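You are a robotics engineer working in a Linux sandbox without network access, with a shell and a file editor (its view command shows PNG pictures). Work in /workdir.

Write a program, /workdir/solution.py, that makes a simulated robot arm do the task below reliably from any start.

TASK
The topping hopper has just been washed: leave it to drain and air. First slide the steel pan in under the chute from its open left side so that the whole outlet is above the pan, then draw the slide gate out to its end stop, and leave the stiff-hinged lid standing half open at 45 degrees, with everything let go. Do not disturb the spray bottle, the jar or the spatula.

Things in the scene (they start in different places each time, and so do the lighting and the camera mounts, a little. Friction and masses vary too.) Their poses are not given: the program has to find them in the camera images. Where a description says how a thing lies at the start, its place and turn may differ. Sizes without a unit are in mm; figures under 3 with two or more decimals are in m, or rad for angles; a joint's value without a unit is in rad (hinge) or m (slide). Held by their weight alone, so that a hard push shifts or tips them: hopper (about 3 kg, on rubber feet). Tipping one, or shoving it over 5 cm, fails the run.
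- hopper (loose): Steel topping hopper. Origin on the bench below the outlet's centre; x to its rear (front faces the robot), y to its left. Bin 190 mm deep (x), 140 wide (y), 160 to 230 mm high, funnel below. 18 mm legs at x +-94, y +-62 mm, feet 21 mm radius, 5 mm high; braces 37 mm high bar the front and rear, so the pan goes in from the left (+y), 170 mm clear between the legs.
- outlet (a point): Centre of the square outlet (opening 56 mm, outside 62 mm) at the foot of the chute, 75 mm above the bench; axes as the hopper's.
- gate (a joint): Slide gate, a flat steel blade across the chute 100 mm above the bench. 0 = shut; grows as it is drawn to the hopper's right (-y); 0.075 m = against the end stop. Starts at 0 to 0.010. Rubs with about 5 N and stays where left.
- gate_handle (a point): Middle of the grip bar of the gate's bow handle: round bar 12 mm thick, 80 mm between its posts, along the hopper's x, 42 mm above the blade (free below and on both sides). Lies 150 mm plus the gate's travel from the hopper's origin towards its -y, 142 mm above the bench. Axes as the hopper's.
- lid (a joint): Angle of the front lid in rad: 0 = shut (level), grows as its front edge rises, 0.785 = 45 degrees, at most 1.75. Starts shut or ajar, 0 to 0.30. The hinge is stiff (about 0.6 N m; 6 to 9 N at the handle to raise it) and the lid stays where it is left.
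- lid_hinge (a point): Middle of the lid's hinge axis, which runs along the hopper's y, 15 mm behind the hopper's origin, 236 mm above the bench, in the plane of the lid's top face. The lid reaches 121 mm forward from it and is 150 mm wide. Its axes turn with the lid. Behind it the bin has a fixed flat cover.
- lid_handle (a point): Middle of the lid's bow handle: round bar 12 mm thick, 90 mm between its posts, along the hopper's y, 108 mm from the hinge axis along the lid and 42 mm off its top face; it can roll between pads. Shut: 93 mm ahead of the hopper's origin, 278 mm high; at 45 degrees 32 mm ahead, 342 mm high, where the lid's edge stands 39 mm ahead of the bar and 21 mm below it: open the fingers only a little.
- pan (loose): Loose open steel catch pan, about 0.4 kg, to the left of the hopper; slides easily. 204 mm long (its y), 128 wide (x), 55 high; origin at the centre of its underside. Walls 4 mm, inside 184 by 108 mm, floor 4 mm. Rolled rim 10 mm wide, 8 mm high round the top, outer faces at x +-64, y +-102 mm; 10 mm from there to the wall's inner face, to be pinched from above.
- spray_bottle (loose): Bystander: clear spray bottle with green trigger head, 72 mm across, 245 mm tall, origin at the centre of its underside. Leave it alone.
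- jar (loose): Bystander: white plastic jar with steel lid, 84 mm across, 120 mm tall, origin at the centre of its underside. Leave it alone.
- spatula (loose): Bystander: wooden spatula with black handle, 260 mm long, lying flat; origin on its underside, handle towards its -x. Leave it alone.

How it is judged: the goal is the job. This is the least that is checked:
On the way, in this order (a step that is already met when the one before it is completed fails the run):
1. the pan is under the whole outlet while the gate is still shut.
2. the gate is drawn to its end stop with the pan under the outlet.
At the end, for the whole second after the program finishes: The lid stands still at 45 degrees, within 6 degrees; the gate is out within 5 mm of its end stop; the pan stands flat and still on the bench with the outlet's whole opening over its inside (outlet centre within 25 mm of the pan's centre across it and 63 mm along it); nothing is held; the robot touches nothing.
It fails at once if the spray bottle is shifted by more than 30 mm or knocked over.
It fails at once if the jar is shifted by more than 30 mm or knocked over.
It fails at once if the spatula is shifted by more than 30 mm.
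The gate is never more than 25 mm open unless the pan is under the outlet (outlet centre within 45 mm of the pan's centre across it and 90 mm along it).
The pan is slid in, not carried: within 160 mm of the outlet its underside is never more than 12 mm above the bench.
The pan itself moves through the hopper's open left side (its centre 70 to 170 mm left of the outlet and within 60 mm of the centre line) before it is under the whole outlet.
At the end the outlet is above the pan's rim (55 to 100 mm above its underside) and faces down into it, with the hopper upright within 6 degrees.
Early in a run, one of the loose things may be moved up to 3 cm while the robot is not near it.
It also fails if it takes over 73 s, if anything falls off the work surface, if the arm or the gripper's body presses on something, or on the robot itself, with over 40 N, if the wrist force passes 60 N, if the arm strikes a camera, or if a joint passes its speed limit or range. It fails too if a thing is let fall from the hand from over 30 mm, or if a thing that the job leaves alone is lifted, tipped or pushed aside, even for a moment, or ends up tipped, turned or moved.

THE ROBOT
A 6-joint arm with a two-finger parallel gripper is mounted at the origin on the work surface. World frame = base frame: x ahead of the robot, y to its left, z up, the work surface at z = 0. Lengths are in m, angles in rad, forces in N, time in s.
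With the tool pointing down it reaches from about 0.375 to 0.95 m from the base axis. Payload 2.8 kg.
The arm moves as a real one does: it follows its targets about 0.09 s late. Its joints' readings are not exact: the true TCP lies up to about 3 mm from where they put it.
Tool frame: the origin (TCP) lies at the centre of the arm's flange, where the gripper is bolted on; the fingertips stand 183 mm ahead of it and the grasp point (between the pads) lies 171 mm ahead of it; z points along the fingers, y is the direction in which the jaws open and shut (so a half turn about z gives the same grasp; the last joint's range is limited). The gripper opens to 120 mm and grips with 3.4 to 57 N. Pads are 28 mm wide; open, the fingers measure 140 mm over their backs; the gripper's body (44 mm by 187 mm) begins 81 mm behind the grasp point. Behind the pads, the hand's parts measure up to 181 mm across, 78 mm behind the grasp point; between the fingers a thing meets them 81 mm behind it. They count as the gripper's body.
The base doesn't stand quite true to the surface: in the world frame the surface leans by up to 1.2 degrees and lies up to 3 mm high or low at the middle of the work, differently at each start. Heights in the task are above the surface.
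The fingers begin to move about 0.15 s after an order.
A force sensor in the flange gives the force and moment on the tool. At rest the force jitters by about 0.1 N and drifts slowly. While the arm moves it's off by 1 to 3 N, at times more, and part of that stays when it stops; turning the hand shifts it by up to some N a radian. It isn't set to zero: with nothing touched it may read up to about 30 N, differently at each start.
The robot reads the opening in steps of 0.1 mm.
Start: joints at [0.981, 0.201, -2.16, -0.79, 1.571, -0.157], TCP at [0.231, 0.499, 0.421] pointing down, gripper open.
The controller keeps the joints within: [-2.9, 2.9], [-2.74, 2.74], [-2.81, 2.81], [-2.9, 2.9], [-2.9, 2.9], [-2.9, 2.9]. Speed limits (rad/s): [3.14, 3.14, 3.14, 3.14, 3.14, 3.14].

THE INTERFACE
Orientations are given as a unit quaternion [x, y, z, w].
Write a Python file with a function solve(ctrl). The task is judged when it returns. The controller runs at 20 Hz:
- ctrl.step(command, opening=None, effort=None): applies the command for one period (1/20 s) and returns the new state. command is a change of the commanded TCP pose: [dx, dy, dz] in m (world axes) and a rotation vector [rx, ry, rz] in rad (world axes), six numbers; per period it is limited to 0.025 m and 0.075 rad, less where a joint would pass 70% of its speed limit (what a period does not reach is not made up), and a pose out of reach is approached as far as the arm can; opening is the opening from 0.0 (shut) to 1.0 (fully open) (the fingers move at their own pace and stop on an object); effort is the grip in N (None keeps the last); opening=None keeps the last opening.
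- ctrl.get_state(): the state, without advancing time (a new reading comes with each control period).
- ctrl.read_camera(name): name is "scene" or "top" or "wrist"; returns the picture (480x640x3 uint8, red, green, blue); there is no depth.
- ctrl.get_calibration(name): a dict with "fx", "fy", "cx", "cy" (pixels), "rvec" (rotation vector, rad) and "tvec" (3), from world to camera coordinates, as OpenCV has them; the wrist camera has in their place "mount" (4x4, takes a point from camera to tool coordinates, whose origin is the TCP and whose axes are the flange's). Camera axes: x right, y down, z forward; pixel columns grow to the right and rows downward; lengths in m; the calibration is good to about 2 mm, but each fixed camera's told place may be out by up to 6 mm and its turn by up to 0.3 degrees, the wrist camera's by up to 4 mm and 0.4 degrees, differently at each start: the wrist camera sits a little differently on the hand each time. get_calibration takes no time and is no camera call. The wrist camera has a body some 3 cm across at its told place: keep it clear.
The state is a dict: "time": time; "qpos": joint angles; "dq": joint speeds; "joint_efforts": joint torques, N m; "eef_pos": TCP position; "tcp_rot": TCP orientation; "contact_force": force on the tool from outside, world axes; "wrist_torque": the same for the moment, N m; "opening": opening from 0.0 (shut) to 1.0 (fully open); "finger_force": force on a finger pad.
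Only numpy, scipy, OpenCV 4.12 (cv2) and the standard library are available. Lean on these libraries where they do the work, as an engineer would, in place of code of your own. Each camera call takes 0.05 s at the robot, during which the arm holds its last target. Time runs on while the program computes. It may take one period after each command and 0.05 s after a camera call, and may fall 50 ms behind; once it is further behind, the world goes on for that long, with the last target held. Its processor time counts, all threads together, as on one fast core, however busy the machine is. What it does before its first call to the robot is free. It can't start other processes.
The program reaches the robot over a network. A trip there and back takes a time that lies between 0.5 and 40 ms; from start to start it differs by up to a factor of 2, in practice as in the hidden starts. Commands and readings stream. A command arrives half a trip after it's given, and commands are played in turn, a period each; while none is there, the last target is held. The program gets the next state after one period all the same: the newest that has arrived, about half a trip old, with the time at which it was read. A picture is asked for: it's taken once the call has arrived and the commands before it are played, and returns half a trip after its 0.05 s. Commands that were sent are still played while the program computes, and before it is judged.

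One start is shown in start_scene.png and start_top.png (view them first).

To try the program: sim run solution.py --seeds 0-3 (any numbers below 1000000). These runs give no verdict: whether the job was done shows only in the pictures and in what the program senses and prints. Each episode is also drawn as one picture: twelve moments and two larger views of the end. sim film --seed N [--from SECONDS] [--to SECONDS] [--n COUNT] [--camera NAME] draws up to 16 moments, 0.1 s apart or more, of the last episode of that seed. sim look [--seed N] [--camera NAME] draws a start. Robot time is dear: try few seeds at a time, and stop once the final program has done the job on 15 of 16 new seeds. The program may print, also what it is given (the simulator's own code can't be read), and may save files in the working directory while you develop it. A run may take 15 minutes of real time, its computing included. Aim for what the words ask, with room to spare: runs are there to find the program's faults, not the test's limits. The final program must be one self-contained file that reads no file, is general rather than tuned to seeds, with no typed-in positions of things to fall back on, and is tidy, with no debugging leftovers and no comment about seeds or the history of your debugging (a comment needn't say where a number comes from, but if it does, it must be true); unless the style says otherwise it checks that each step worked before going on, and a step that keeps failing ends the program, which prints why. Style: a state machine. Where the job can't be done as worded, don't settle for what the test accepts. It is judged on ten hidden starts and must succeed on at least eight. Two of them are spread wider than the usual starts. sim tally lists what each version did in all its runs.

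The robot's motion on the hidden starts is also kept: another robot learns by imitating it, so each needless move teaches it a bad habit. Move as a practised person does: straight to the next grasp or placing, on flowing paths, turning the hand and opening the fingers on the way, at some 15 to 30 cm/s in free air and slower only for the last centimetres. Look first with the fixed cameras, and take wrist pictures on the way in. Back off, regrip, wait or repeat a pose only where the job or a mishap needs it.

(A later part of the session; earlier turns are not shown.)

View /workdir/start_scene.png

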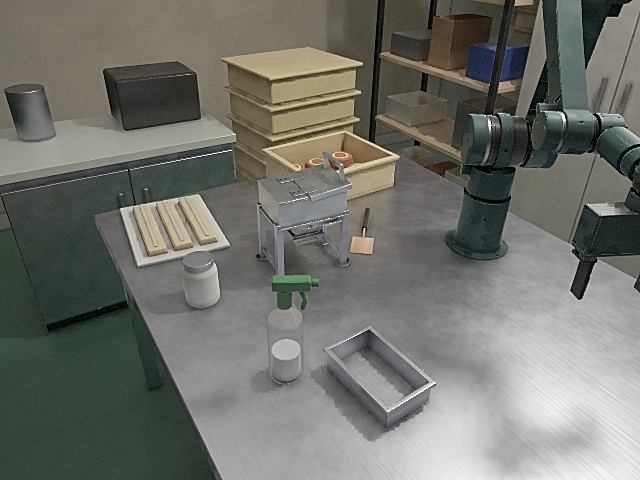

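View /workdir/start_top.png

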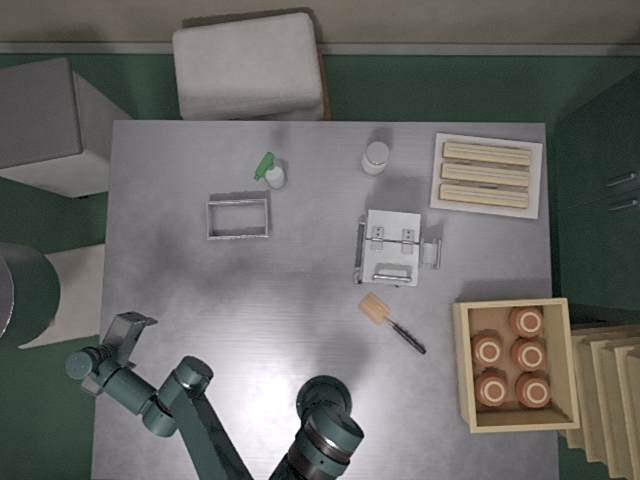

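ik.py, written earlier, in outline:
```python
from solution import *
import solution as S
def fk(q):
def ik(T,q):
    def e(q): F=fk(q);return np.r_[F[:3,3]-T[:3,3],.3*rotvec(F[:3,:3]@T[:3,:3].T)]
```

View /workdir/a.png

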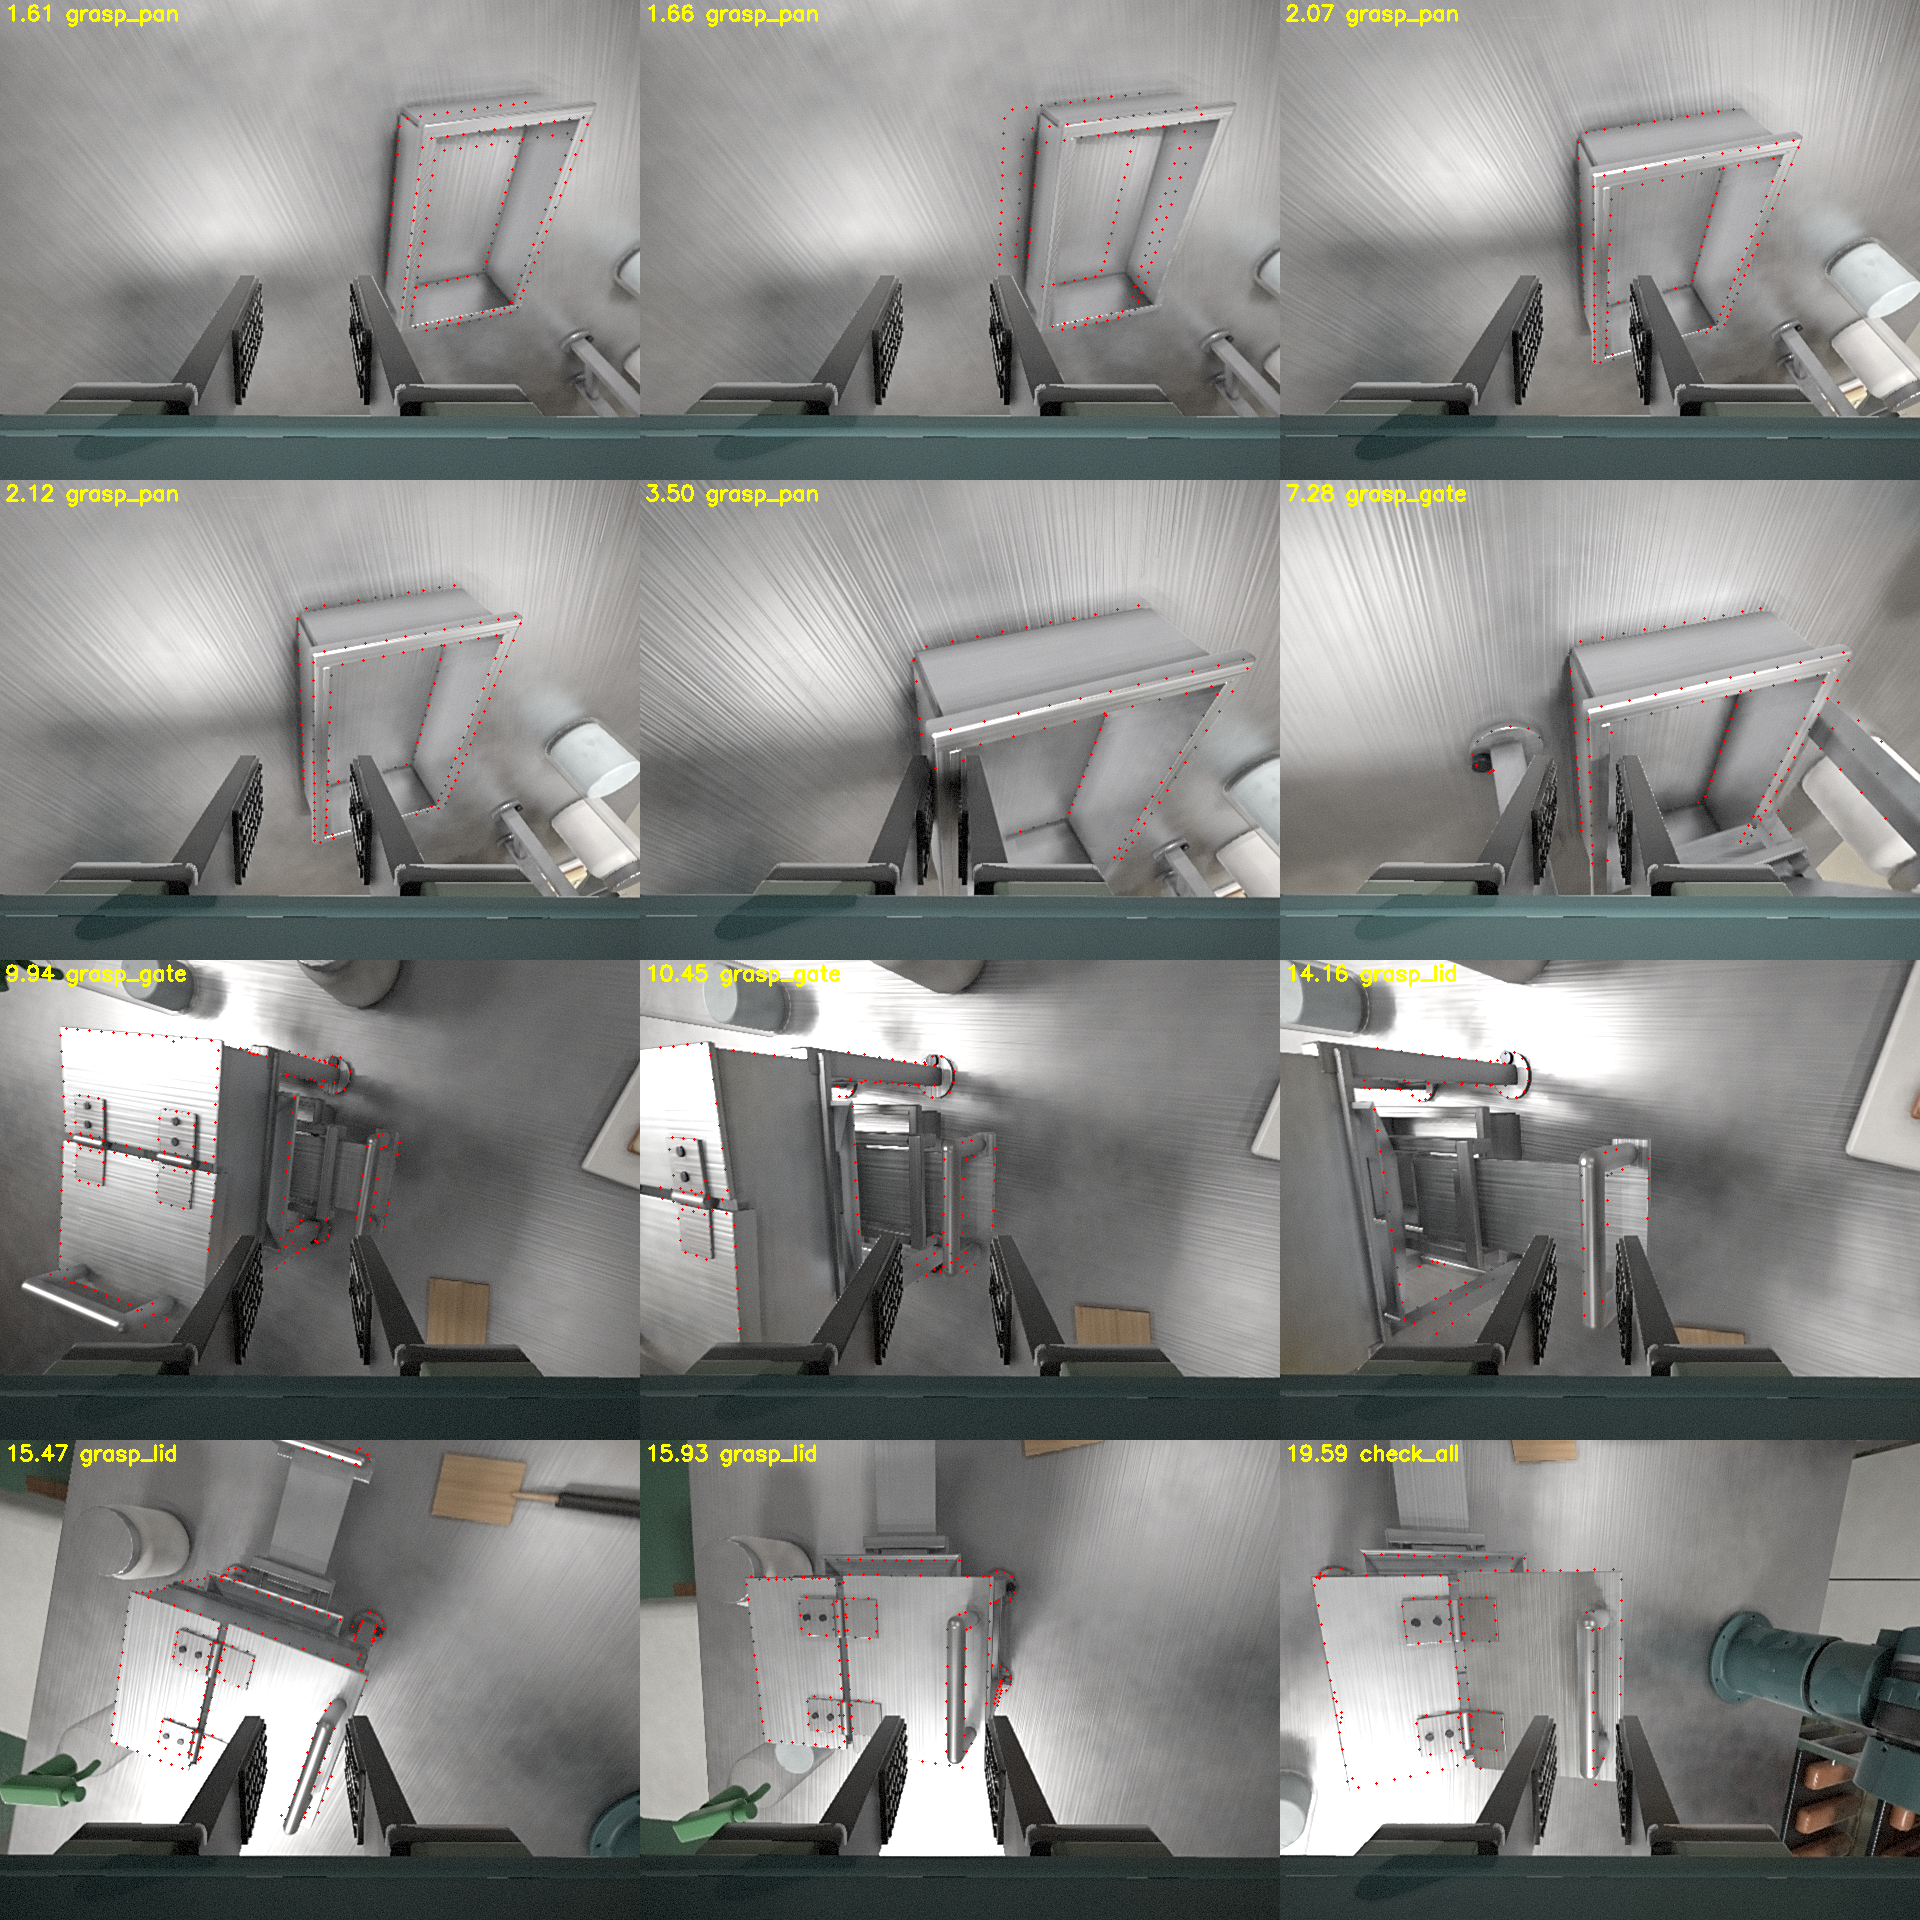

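```bash
cd /workdir; cat > jt.py <<'E'
import pickle
from ik import *
log,pics,fits=pickle.load(open('data/r002.pkl','rb'))
for i,l in enumerate(log):
    st=l['st'];t=st['time']
    if (i%3==0 and (t<7 or 10.8<t<14 or t>16.8)):
        q,_=ik(log[max(i-1,0)]['pose']@frame(-GRASP_POINT),st['qpos']);m=Robot.tool_of(st)
        print('%.2f'%t,l['name'][:7],'qe mrad',((q-st['qpos']-.02*st['dq'])*1e3).round(1),'dq',st['dq'],'tau',st['joint_efforts'].round(1),'F',l['force'].round(),'M',st['wrist_torque'])
E
python3 jt.py; sim film --seed 2 --from 0.5 --to 2.6 --n 16 --camera top
```

```text
0.59 grasp_p qe mrad [-0.8 -4.8  5.6 -5.2 -0.  -0.7] dq [ 0.    0.   -0.    0.01 -0.   -0.  ] tau [ -1.  -21.3  16.1  -3.6  -0.1  -0. ] F [0. 0. 0.] M [ 0.21  0.25 -0.07]
0.74 grasp_p qe mrad [-2.1 -3.1  0.8 -6.   3.3  0.9] dq [-0.07  0.13  0.25  0.19 -0.17 -0.09] tau [-14.8   4.2  27.6  -0.3  -1.2  -0.8] F [-0. -0. -1.] M [ 0.22  0.34 -0.07]
0.89 grasp_p qe mrad [  0.3  -7.8  -8.6 -11.9   8.6   2.5] dq [-0.14  0.35  0.44  0.43 -0.33 -0.15] tau [-12.4   2.4  26.8  -0.1  -1.2  -0.9] F [-0.  0.  1.] M [ 0.25  0.3  -0.05]
1.04 grasp_p qe mrad [  1.2 -12.  -12.3 -13.7  11.    2.1] dq [-0.19  0.54  0.65  0.57 -0.49 -0.17] tau [-11.2  -3.5  25.6  -0.2  -1.2  -0.8] F [0. 0. 0.] M [ 0.3   0.27 -0.1 ]
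1.19 grasp_p qe mrad [  1.2 -13.9 -12.9 -12.8  10.7   0.9] dq [-0.17  0.57  0.67  0.56 -0.52 -0.13] tau [-10.5  -8.8  25.1  -0.2  -1.3  -0.8] F [-0. -0.  0.] M [ 0.37  0.27 -0.08]
1.34 grasp_p qe mrad [  1.2 -15.  -13.  -11.8  10.3  -0. ] dq [-0.16  0.59  0.68  0.52 -0.52 -0.08] tau [-10.7 -11.9  25.   -0.1  -1.3  -0.8] F [ 1. -1. -0.] M [ 0.41  0.3  -0.08]
1.56 grasp_p qe mrad [  7.7 -33.4 -25.8 -20.4  19.5   0.3] dq [-0.07  0.17  0.13  0.19 -0.15 -0.02] tau [ -3.5 -40.2  20.6  -0.3  -1.3  -0.8] F [-0.  1. -1.] M [0.55 0.12 0.04]
1.71 grasp_p qe mrad [  0.6 -10.1  -8.1  -4.9   7.1  -0.9] dq [-0.15  0.47  0.46  0.3  -0.38 -0.02] tau [-10.9 -12.5  23.2   0.3  -1.3  -0.7] F [-2.  2.  2.] M [ 0.47  0.23 -0.03]
1.86 grasp_p qe mrad [  0.8 -10.2  -3.2   0.4   2.9   0.9] dq [-0.14  0.41  0.36  0.11 -0.27  0.  ] tau [ -9.2 -30.3  19.   -0.5  -1.3  -0.2] F [ 0.  1. -1.] M [ 0.57  0.26 -0.  ]
2.07 grasp_p qe mrad [ 0.4 -6.7  2.7  1.6 -1.   1.7] dq [-0.02  0.04  0.04 -0.32 -0.06 -0.06] tau [-11.1 -31.    7.3  -8.4  -1.6  -0.8] F [-1. -1. -2.] M [ 0.58  0.42 -0.15]
2.22 grasp_p qe mrad [-0.9 -3.2 -6.4 -2.9 -1.3 -2.3] dq [-0.05  0.17 -0.15 -0.17  0.01 -0.01] tau [ -4.9 -17.8  10.1  -6.2  -1.3  -0.7] F [1. 0. 3.] M [ 0.47  0.29 -0.05]
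2.37 grasp_p qe mrad [-0.  -3.  -0.2  1.9 -0.6  1.5] dq [-0.02  0.16 -0.01 -0.15 -0.01 -0.  ] tau [ -8.5 -27.   11.   -6.1  -1.5   0.2] F [-1.  1.  0.] M [ 0.56  0.31 -0.06]
2.52 grasp_p qe mrad [-0.8 -1.9 -0.5  4.3  0.1 -0.9] dq [-0.04  0.08 -0.09 -0.21 -0.02  0.  ] tau [-12.2 -26.5   4.7  -6.1  -1.4  -0.7] F [-0.  0. -1.] M [ 0.58  0.31 -0.04]
2.67 grasp_p qe mrad [ 0.2 -1.4  1.6  3.2  0.  -0.1] dq [-0.05  0.07 -0.1  -0.19 -0.02 -0.05] tau [-10.3 -27.1   6.3  -6.4  -1.5  -0.8] F [ 0. -0.  0.] M [ 0.59  0.3  -0.07]
2.82 grasp_p qe mrad [ 0.4 -0.9  1.4  2.9  0.1  0. ] dq [-0.04  0.06 -0.08 -0.16 -0.02 -0.04] tau [-10.1 -26.4   5.6  -6.2  -1.4  -0.8] F [ 1.  1. -0.] M [ 0.55  0.28 -0.05]
2.97 grasp_p qe mrad [ 0.2 -0.8  1.4  2.8  0.1  0.1] dq [-0.03  0.05 -0.07 -0.14 -0.01 -0.03] tau [-10.4 -26.    5.3  -6.3  -1.4  -0.8] F [ 1.  0. -0.] M [ 0.55  0.34 -0.06]
3.12 grasp_p qe mrad [-0.1 -0.3  0.4 -1.9 -0.4 -0.9] dq [-0.01  0.02 -0.02 -0.02  0.   -0.01] tau [ -8.7 -29.8   6.9  -6.3  -1.5  -0.8] F [-0. -0.  0.] M [ 0.56  0.32 -0.06]
3.61 slide_p qe mrad [-0.3  0.4 -0.1 -0.   2.2  0.1] dq [ 0.01 -0.   -0.   -0.   -0.01 -0.  ] tau [ -9.4 -31.1   4.6  -5.8   0.4  -0.8] F [ 1. -0.  2.] M [ 0.35  0.36 -0.04]
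3.76 slide_p qe mrad [-1.2 -0.6  3.9 16.1  3.1  8.7] dq [-0.07 -0.06 -0.29 -0.39 -0.13 -0.28] tau [-17.7 -58.8  -5.7  -4.8  -1.   -1. ] F [-2.  3.  9.] M [-0.33  0.41 -0.25]
3.91 slide_p qe mrad [ 1.5 -0.6 10.9 23.9  4.8 16. ] dq [-0.18 -0.16 -0.65 -0.75 -0.17 -0.57] tau [-15.2 -55.1  -3.6  -5.4  -0.9  -1. ] F [-0.  4. 12.] M [-0.12  0.25  0.02]
4.06 slide_p qe mrad [ 2.7 -2.4 11.4 21.7  2.3 15.3] dq [-0.21 -0.12 -0.65 -0.85 -0.16 -0.65] tau [-12.6 -53.    0.   -6.   -1.1  -1. ] F [1. 4. 7.] M [ 0.08  0.26 -0.01]
4.21 slide_p qe mrad [ 3.6 -4.3 10.9 21.5  0.3 15.8] dq [-0.23 -0.05 -0.59 -0.91 -0.14 -0.68] tau [-12.7 -52.9   0.1  -6.5  -1.3  -1. ] F [-2.  3.  5.] M [0.29 0.33 0.04]
4.36 slide_p qe mrad [ 4.2 -5.3 10.1 20.6 -2.9 16.2] dq [-0.25  0.   -0.55 -0.93 -0.07 -0.7 ] tau [-12.6 -41.9  -0.   -7.1  -1.6  -1. ] F [0. 2. 3.] M [0.53 0.4  0.07]
4.57 slide_p qe mrad [ 3.5  0.7  7.7 23.  -7.6 18.5] dq [-0.26  0.07 -0.39 -0.95 -0.12 -0.66] tau [-21.3 -11.8  -4.2  -7.6  -2.4  -1. ] F [-3.  4. -2.] M [1.09 0.71 0.08]
4.72 slide_p qe mrad [ 5.1 -1.1  7.8 15.  -7.5 13.8] dq [-0.3   0.16 -0.4  -0.92 -0.05 -0.66] tau [-11.4 -19.9   1.7  -8.3  -2.1  -0.9] F [ 0.  1. -2.] M [ 0.73  0.79 -0.12]
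4.87 slide_p qe mrad [ 5.  -1.2  4.6 13.7 -7.8 12.4] dq [-0.28  0.18 -0.31 -0.83 -0.02 -0.59] tau [-11.3 -18.1  -1.2  -7.7  -2.   -0.9] F [ 1.  3. -3.] M [0.76 0.66 0.06]
5.02 slide_p qe mrad [ 4.  -0.8  2.3  8.  -7.1  8.2] dq [-0.23  0.16 -0.19 -0.61 -0.   -0.43] tau [-10.2 -19.8  -1.6  -7.8  -1.8  -0.8] F [-1.  0. -3.] M [0.66 0.68 0.01]
5.17 slide_p qe mrad [ 3.4 -0.4  0.7  6.2 -5.2  7.1] dq [-0.2   0.14 -0.14 -0.48  0.   -0.34] tau [-11.1 -18.8  -3.1  -7.9  -0.9  -0.8] F [-0.  1. -3.] M [0.69 0.7  0.  ]
5.32 slide_p qe mrad [ 3.5 -0.3 -0.   5.7 -3.   6.8] dq [-0.2   0.14 -0.12 -0.44  0.02 -0.31] tau [-11.6 -18.4  -3.9  -7.9  -0.   -0.8] F [ 0.  1. -3.] M [0.69 0.68 0.01]
5.47 slide_p qe mrad [ 3.5 -0.2 -0.6  5.1 -3.   6.5] dq [-0.21  0.14 -0.1  -0.41  0.03 -0.3 ] tau [-11.6 -18.3  -4.5  -7.9   0.   -0.8] F [-1.  2. -2.] M [0.66 0.67 0.02]
5.62 slide_p qe mrad [ 3.5  0.2 -1.4  5.3 -2.2  6.4] dq [-0.21  0.13 -0.08 -0.39  0.03 -0.29] tau [-11.8 -17.7  -5.3  -7.6   0.1  -0.8] F [-0.  2. -1.] M [0.54 0.6  0.06]
5.77 slide_p qe mrad [ 3.6  0.5 -2.2  5.3 -1.8  6.2] dq [-0.22  0.13 -0.06 -0.36  0.03 -0.27] tau [-11.9 -17.2  -5.8  -7.4   0.2  -0.8] F [ 1.  1. -0.] M [0.51 0.57 0.06]
5.92 slide_p qe mrad [ 3.7  0.7 -2.7  5.  -1.6  6.1] dq [-0.22  0.12 -0.05 -0.33  0.04 -0.27] tau [-12.  -16.9  -6.3  -7.3   0.2  -0.8] F [-0.  0.  0.] M [0.47 0.53 0.09]
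6.07 slide_p qe mrad [ 3.7  0.9 -3.1  4.6 -1.6  6. ] dq [-0.23  0.12 -0.03 -0.3   0.05 -0.26] tau [-12.1 -16.7  -6.8  -7.2   0.3  -0.8] F [-0.  2. -0.] M [0.47 0.56 0.08]
6.22 slide_p qe mrad [ 4.3  0.2 -1.7  6.6 -0.3  6. ] dq [-0.24  0.12 -0.04 -0.29  0.04 -0.25] tau [-12.2 -16.1  -7.3  -6.7   0.4  -0.8] F [0. 2. 1.] M [0.34 0.42 0.12]
6.37 slide_p qe mrad [ 3.9  0.2 -0.9  6.   1.6  3.7] dq [-0.2   0.09 -0.01 -0.21  0.03 -0.2 ] tau [ -9.3 -16.7  -8.1  -5.7   0.7  -0.7] F [0. 2. 4.] M [0.08 0.24 0.14]
6.52 grasp_g qe mrad [ 1.   1.6 -0.7  1.7  2.6 -0.7] dq [-0.06  0.02 -0.   -0.04  0.01 -0.05] tau [ -7.3 -17.6  -8.4  -5.5   0.8  -0.7] F [-1.  3.  6.] M [0.03 0.19 0.12]
6.67 grasp_g qe mrad [ 0.8  0.5 -0.1 -0.2 -1.6 -0.9] dq [-0.01  0.03 -0.02  0.01  0.04  0.  ] tau [ -9.7 -15.9  -8.2  -5.8   0.3  -0.8] F [-0.  2.  4.] M [ 0.5   0.54 -0.01]
6.82 grasp_g qe mrad [ 0.8  0.5  1.9  0.2 -0.6 -0.9] dq [-0.   -0.   -0.04  0.01  0.01 -0.  ] tau [  2.3 -48.7  -9.6  -3.7   0.1  -0.2] F [ 1.  1. -0.] M [ 0.37  0.46 -0.03]
6.97 grasp_g qe mrad [ 1.4  3.   6.6 -4.1 -3.9 -3.6] dq [ 0.16 -0.39 -0.2   0.27  0.    0.17] tau [ 14.  -69.8  -9.6  -0.8  -1.7   0.9] F [-1. -1. -1.] M [ 0.42  0.5  -0.04]
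10.90 grasp_g qe mrad [ 0.7 -0.   3.5  5.1  0.1 -0.8] dq [ 0.05  0.1  -0.12 -0.22  0.02  0.05] tau [  9.4 -18.9   7.5  -6.5   1.3   0.8] F [-1. -1. -0.] M [-0.07 -0.03 -0.03]
11.05 grasp_g qe mrad [-0.3 -0.4  2.9  4.5  0.  -0.8] dq [ 0.04  0.08 -0.09 -0.18  0.01  0.04] tau [  9.3 -18.9   7.   -6.5   1.3   0.8] F [-0. -0. -0.] M [-0.04 -0.03 -0.03]
11.20 grasp_g qe mrad [-0.6 -0.4  2.7  4.  -0.  -0.7] dq [ 0.03  0.06 -0.07 -0.15  0.01  0.03] tau [  9.4 -18.8   6.6  -6.4   1.4   0.8] F [-0.  1. -1.] M [-0.03 -0.02 -0.03]
11.35 grasp_g qe mrad [-0.7 -0.3  2.4  2.7 -0.1 -0.5] dq [ 0.03  0.06 -0.06 -0.11  0.01  0.02] tau [  9.  -20.5   6.9  -6.2   1.3   0.8] F [ 0. -0.  1.] M [-0.05 -0.04 -0.03]
11.50 grasp_g qe mrad [-0.1  0.9  1.2  0.7 -0.1 -0. ] dq [-0.   -0.01  0.01 -0.02  0.01 -0.  ] tau [  9.1 -21.4   7.4  -6.3   1.3   0.8] F [-1. -0. -1.] M [-0.03 -0.01 -0.03]
11.65 grasp_g qe mrad [-0.9  1.9  3.   2.4 -1.7 -1. ] dq [ 0.03 -0.03 -0.03 -0.11 -0.17  0.09] tau [  8.7 -22.5   7.5  -6.1   0.2   0.8] F [-0.  0. -1.] M [1.2  0.29 0.32]
11.80 draw_ga qe mrad [-2.9  2.3  4.6  2.4 -3.8 -1.2] dq [-0.    0.01  0.01  0.01  0.   -0.01] tau [-15.3 -11.2  25.7  -2.   -0.   -0.8] F [-5.  4.  8.] M [1.42 1.24 0.78]
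11.95 draw_ga qe mrad [-5.5  1.7  7.   2.7 -7.6 -0.4] dq [-0.11  0.09  0.19  0.14 -0.05 -0.11] tau [-12.7 -15.1  25.2  -1.6  -1.1  -0.7] F [-9.  6. 12.] M [1.89 1.42 0.81]
12.10 draw_ga qe mrad [-5.5  1.3  6.6  2.9 -7.5 -0.6] dq [-0.11  0.09  0.19  0.15 -0.03 -0.11] tau [-12.3 -15.2  24.8  -1.6  -1.1  -0.7] F [-8.  6. 10.] M [1.89 1.37 0.78]
12.25 draw_ga qe mrad [-5.8  0.8  6.5  3.  -8.1 -0.7] dq [-0.11  0.09  0.2   0.15 -0.04 -0.11] tau [-12.8 -16.6  25.   -1.5  -1.2  -0.7] F [-6.  5.  8.] M [1.79 1.13 0.66]
12.40 draw_ga qe mrad [-6.5  1.2  8.2  5.3 -8.3 -2. ] dq [-0.08  0.07  0.14  0.1  -0.03 -0.07] tau [-10.5 -19.9  23.2  -1.5  -1.1  -0.7] F [-5.  6.  7.] M [1.63 0.92 0.56]
12.55 draw_ga qe mrad [-7.3  2.1  9.8  7.2 -8.2 -3. ] dq [-0.01  0.01  0.03  0.02 -0.01 -0.02] tau [-11.  -18.9  23.5  -1.3  -1.1  -0.7] F [-5.  4.  6.] M [1.56 0.94 0.56]
12.70 draw_ga qe mrad [-7.7  2.3 10.2  6.8 -8.4 -3. ] dq [-0.01  0.01  0.02  0.02 -0.   -0.01] tau [-12.1 -18.3  24.3  -1.3  -1.1  -0.7] F [-5.  5.  7.] M [1.56 0.93 0.53]
12.85 draw_ga qe mrad [-7.8  2.3 10.2  6.8 -8.4 -3. ] dq [-0.01  0.01  0.02  0.02 -0.   -0.01] tau [-12.1 -18.4  24.3  -1.3  -1.1  -0.7] F [-5.  5.  7.] M [1.54 0.91 0.51]
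13.00 draw_ga qe mrad [-7.8  2.2 10.2  6.9 -8.4 -2.9] dq [-0.01  0.01  0.02  0.02 -0.01 -0.01] tau [-12.1 -18.5  24.3  -1.3  -1.1  -0.7] F [-5.  4.  7.] M [1.52 0.88 0.52]
13.15 draw_ga qe mrad [-7.8  2.2 10.2  6.8 -8.5 -3. ] dq [-0.01  0.01  0.02  0.02 -0.   -0.01] tau [-12.2 -18.6  24.3  -1.3  -1.1  -0.7] F [-5.  5.  7.] M [1.53 0.85 0.49]
13.30 draw_ga qe mrad [-7.8  2.2 10.2  6.9 -8.5 -2.9] dq [-0.01  0.01  0.02  0.02 -0.   -0.01] tau [-12.1 -18.9  24.2  -1.3  -1.1  -0.7] F [-5.  5.  7.] M [1.51 0.85 0.5 ]
13.45 grasp_l qe mrad [-0.4  0.3 -0.4  0.6  2.4  0.3] dq [ 0.01 -0.01 -0.01 -0.   -0.01  0.  ] tau [  9.  -31.7   6.4  -5.6   1.4   0.5] F [-5.  4.  8.] M [1.03 1.08 0.61]
13.60 grasp_l qe mrad [-0.9 -1.6  2.8  0.1  0.3  0. ] dq [ 0.   -0.01 -0.03 -0.01 -0.   -0.  ] tau [  7.2 -32.2   8.9  -6.1   1.3   0.8] F [1. 0. 0.] M [-0.02  0.05  0.02]
13.75 grasp_l qe mrad [-1.8 -3.3  4.7  3.9 -0.5 -0.9] dq [ 0.    0.01 -0.01  0.06  0.   -0.  ] tau [ -5.2 -63.2  25.1   0.7   1.   -0. ] F [ 1. -0.  0.] M [-0.04 -0.05 -0.04]
13.90 grasp_l qe mrad [-3.6 -0.7  2.1 -5.7 -3.3 -2.3] dq [-0.08 -0.19  0.27  0.36 -0.   -0.03] tau [-13.4 -65.1  26.8  -0.1  -0.5  -0.8] F [-0.  0. -2.] M [-0.02 -0.04 -0.04]
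16.93 grasp_l qe mrad [-0.2  0.8  0.6 -2.2 -0.3 -0.3] dq [ 0.01  0.02 -0.01 -0.03  0.    0.  ] tau [ 9.9 -3.3  8.5 -7.2 -0.9  0.8] F [ 0. -0.  0.] M [-0.01 -0.17  0.09]
17.08 grasp_l qe mrad [-0.4  0.9  0.5 -0.7 -0.1 -0.4] dq [-0.    0.   -0.01  0.01 -0.    0.  ] tau [ 9.8 -1.7  7.6 -6.8 -0.9  0.8] F [ 1.  0. -1.] M [ 0.01 -0.21  0.07]
17.23 raise_l qe mrad [-1.4  0.8 -0.1 -1.1  1.5 -0.3] dq [ 0.03 -0.    0.01  0.02 -0.05  0.03] tau [ 11.6 -12.1  25.2   0.7  -1.1   1.1] F [ 3. -0. -3.] M [-0.12 -0.9   0.21]
17.38 raise_l qe mrad [ -3.2  -4.5  -5.4 -23.5   9.6  -1.8] dq [ 0.11 -0.    0.51  1.1  -0.24  0.08] tau [ 11.7 -29.9  30.4   0.6  -0.6   1. ] F [-5.  1.  8.] M [-0.25  0.21  0.28]
17.53 raise_l qe mrad [ -2.6  -5.5  -4.7 -21.1   7.9  -2. ] dq [ 0.13  0.02  0.72  1.19 -0.19  0.11] tau [11.   3.4 30.  -0.9 -0.5  1.1] F [-2. -2. -6.] M [-0.62 -1.02  0.27]
17.68 raise_l qe mrad [ -2.8  -4.7  -4.6 -20.9   8.5  -2.5] dq [ 0.13  0.21  0.74  1.15 -0.23  0.13] tau [10.8  3.3 31.7 -1.5 -0.5  1. ] F [ 3. -2. -9.] M [-0.33  0.19  0.27]
17.83 raise_l qe mrad [ -2.5  -5.   -5.2 -20.9   7.6  -2.5] dq [ 0.11  0.29  0.78  1.08 -0.17  0.13] tau [10.4  1.7 31.3 -1.5 -0.5  1. ] F [-11.  -0.  -0.] M [-0.12  1.03  0.27]
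17.98 raise_l qe mrad [ -2.5  -6.6  -6.1 -20.4   6.9  -2.7] dq [ 0.1   0.36  0.81  1.04 -0.15  0.13] tau [10.2  2.  31.6 -1.7 -0.5  1. ] F [-11.  -1.   1.] M [-0.06  1.36  0.23]
18.13 raise_l qe mrad [ -2.4  -8.2  -7.1 -20.3   5.9  -2.8] dq [ 0.09  0.42  0.83  1.03 -0.13  0.14] tau [10.   0.1 31.5 -1.7 -0.6  1. ] F [-10.   1.   3.] M [0.01 1.44 0.2 ]
18.28 raise_l qe mrad [ -1.9  -7.8  -4.5 -14.8   4.2  -2.2] dq [ 0.07  0.42  0.77  0.88 -0.1   0.12] tau [ 9.3 -7.9 27.7 -2.2 -0.6  0.9] F [-10.   1.   4.] M [0.08 1.7  0.13]
18.43 raise_l qe mrad [-1.3 -5.1  2.8 -5.1  2.3 -1. ] dq [ 0.04  0.26  0.45  0.5  -0.05  0.07] tau [  9.  -14.9  25.9  -2.3  -0.7   0.9] F [-10.   1.   6.] M [0.11 1.45 0.1 ]
18.58 check_a qe mrad [-0.6 -1.6 12.1  6.4  0.6  0.3] dq [ 0.01  0.03  0.05  0.06 -0.01  0.01] tau [  9.2 -17.4  26.6  -1.9  -0.8   0.9] F [-8.  1.  1.] M [0.09 0.64 0.11]
18.73 check_a qe mrad [-0.5 -1.1  9.   7.7  0.1 -0.8] dq [ 0.   -0.01  0.03 -0.   -0.02 -0.  ] tau [  9.1 -17.9  27.3   0.2  -0.9   0.7] F [ 1.  1. -1.] M [ 0.07 -0.6   0.05]
18.88 check_a qe mrad [-0.4 -1.4 -0.  -3.  -0.2 -0.5] dq [ 0.01  0.01  0.19  0.18 -0.01  0.  ] tau [ 10.8 -12.   33.4   0.1  -0.8   0.8] F [-0.  0. -1.] M [ 0.08 -0.64  0.04]
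19.03 check_a qe mrad [ -1.1  -2.1 -11.5  -9.6   1.1  -1.1] dq [ 0.03  0.12  0.54  0.42 -0.    0.02] tau [  9.9 -10.   32.1   0.4  -0.2   0.8] F [-0.  1. -1.] M [ 0.09 -0.64  0.03]
19.18 check_a qe mrad [ -0.9  -1.6 -10.   -4.6   3.2  -0.9] dq [0.03 0.13 0.54 0.39 0.   0.02] tau [  9.5 -13.5  25.9   0.4   0.6   0.8] F [ 2. -1.  1.] M [ 0.09 -0.63  0.06]
19.33 check_a qe mrad [-0.6 -1.  -5.2 -1.1  4.  -0.7] dq [0.01 0.09 0.33 0.25 0.02 0.01] tau [  9.5 -16.   25.6   0.2   0.9   0.8] F [ 0. -0.  1.] M [ 0.08 -0.63  0.05]
19.48 check_a qe mrad [-0.3  0.7  1.3  2.8  2.2 -0.3] dq [0.   0.02 0.08 0.07 0.02 0.  ] tau [  9.4 -17.7  24.    0.1   0.8   0.8] F [-0.  1. -0.] M [ 0.07 -0.65  0.03]
picture: /workdir/pics/part_1_2.png
```

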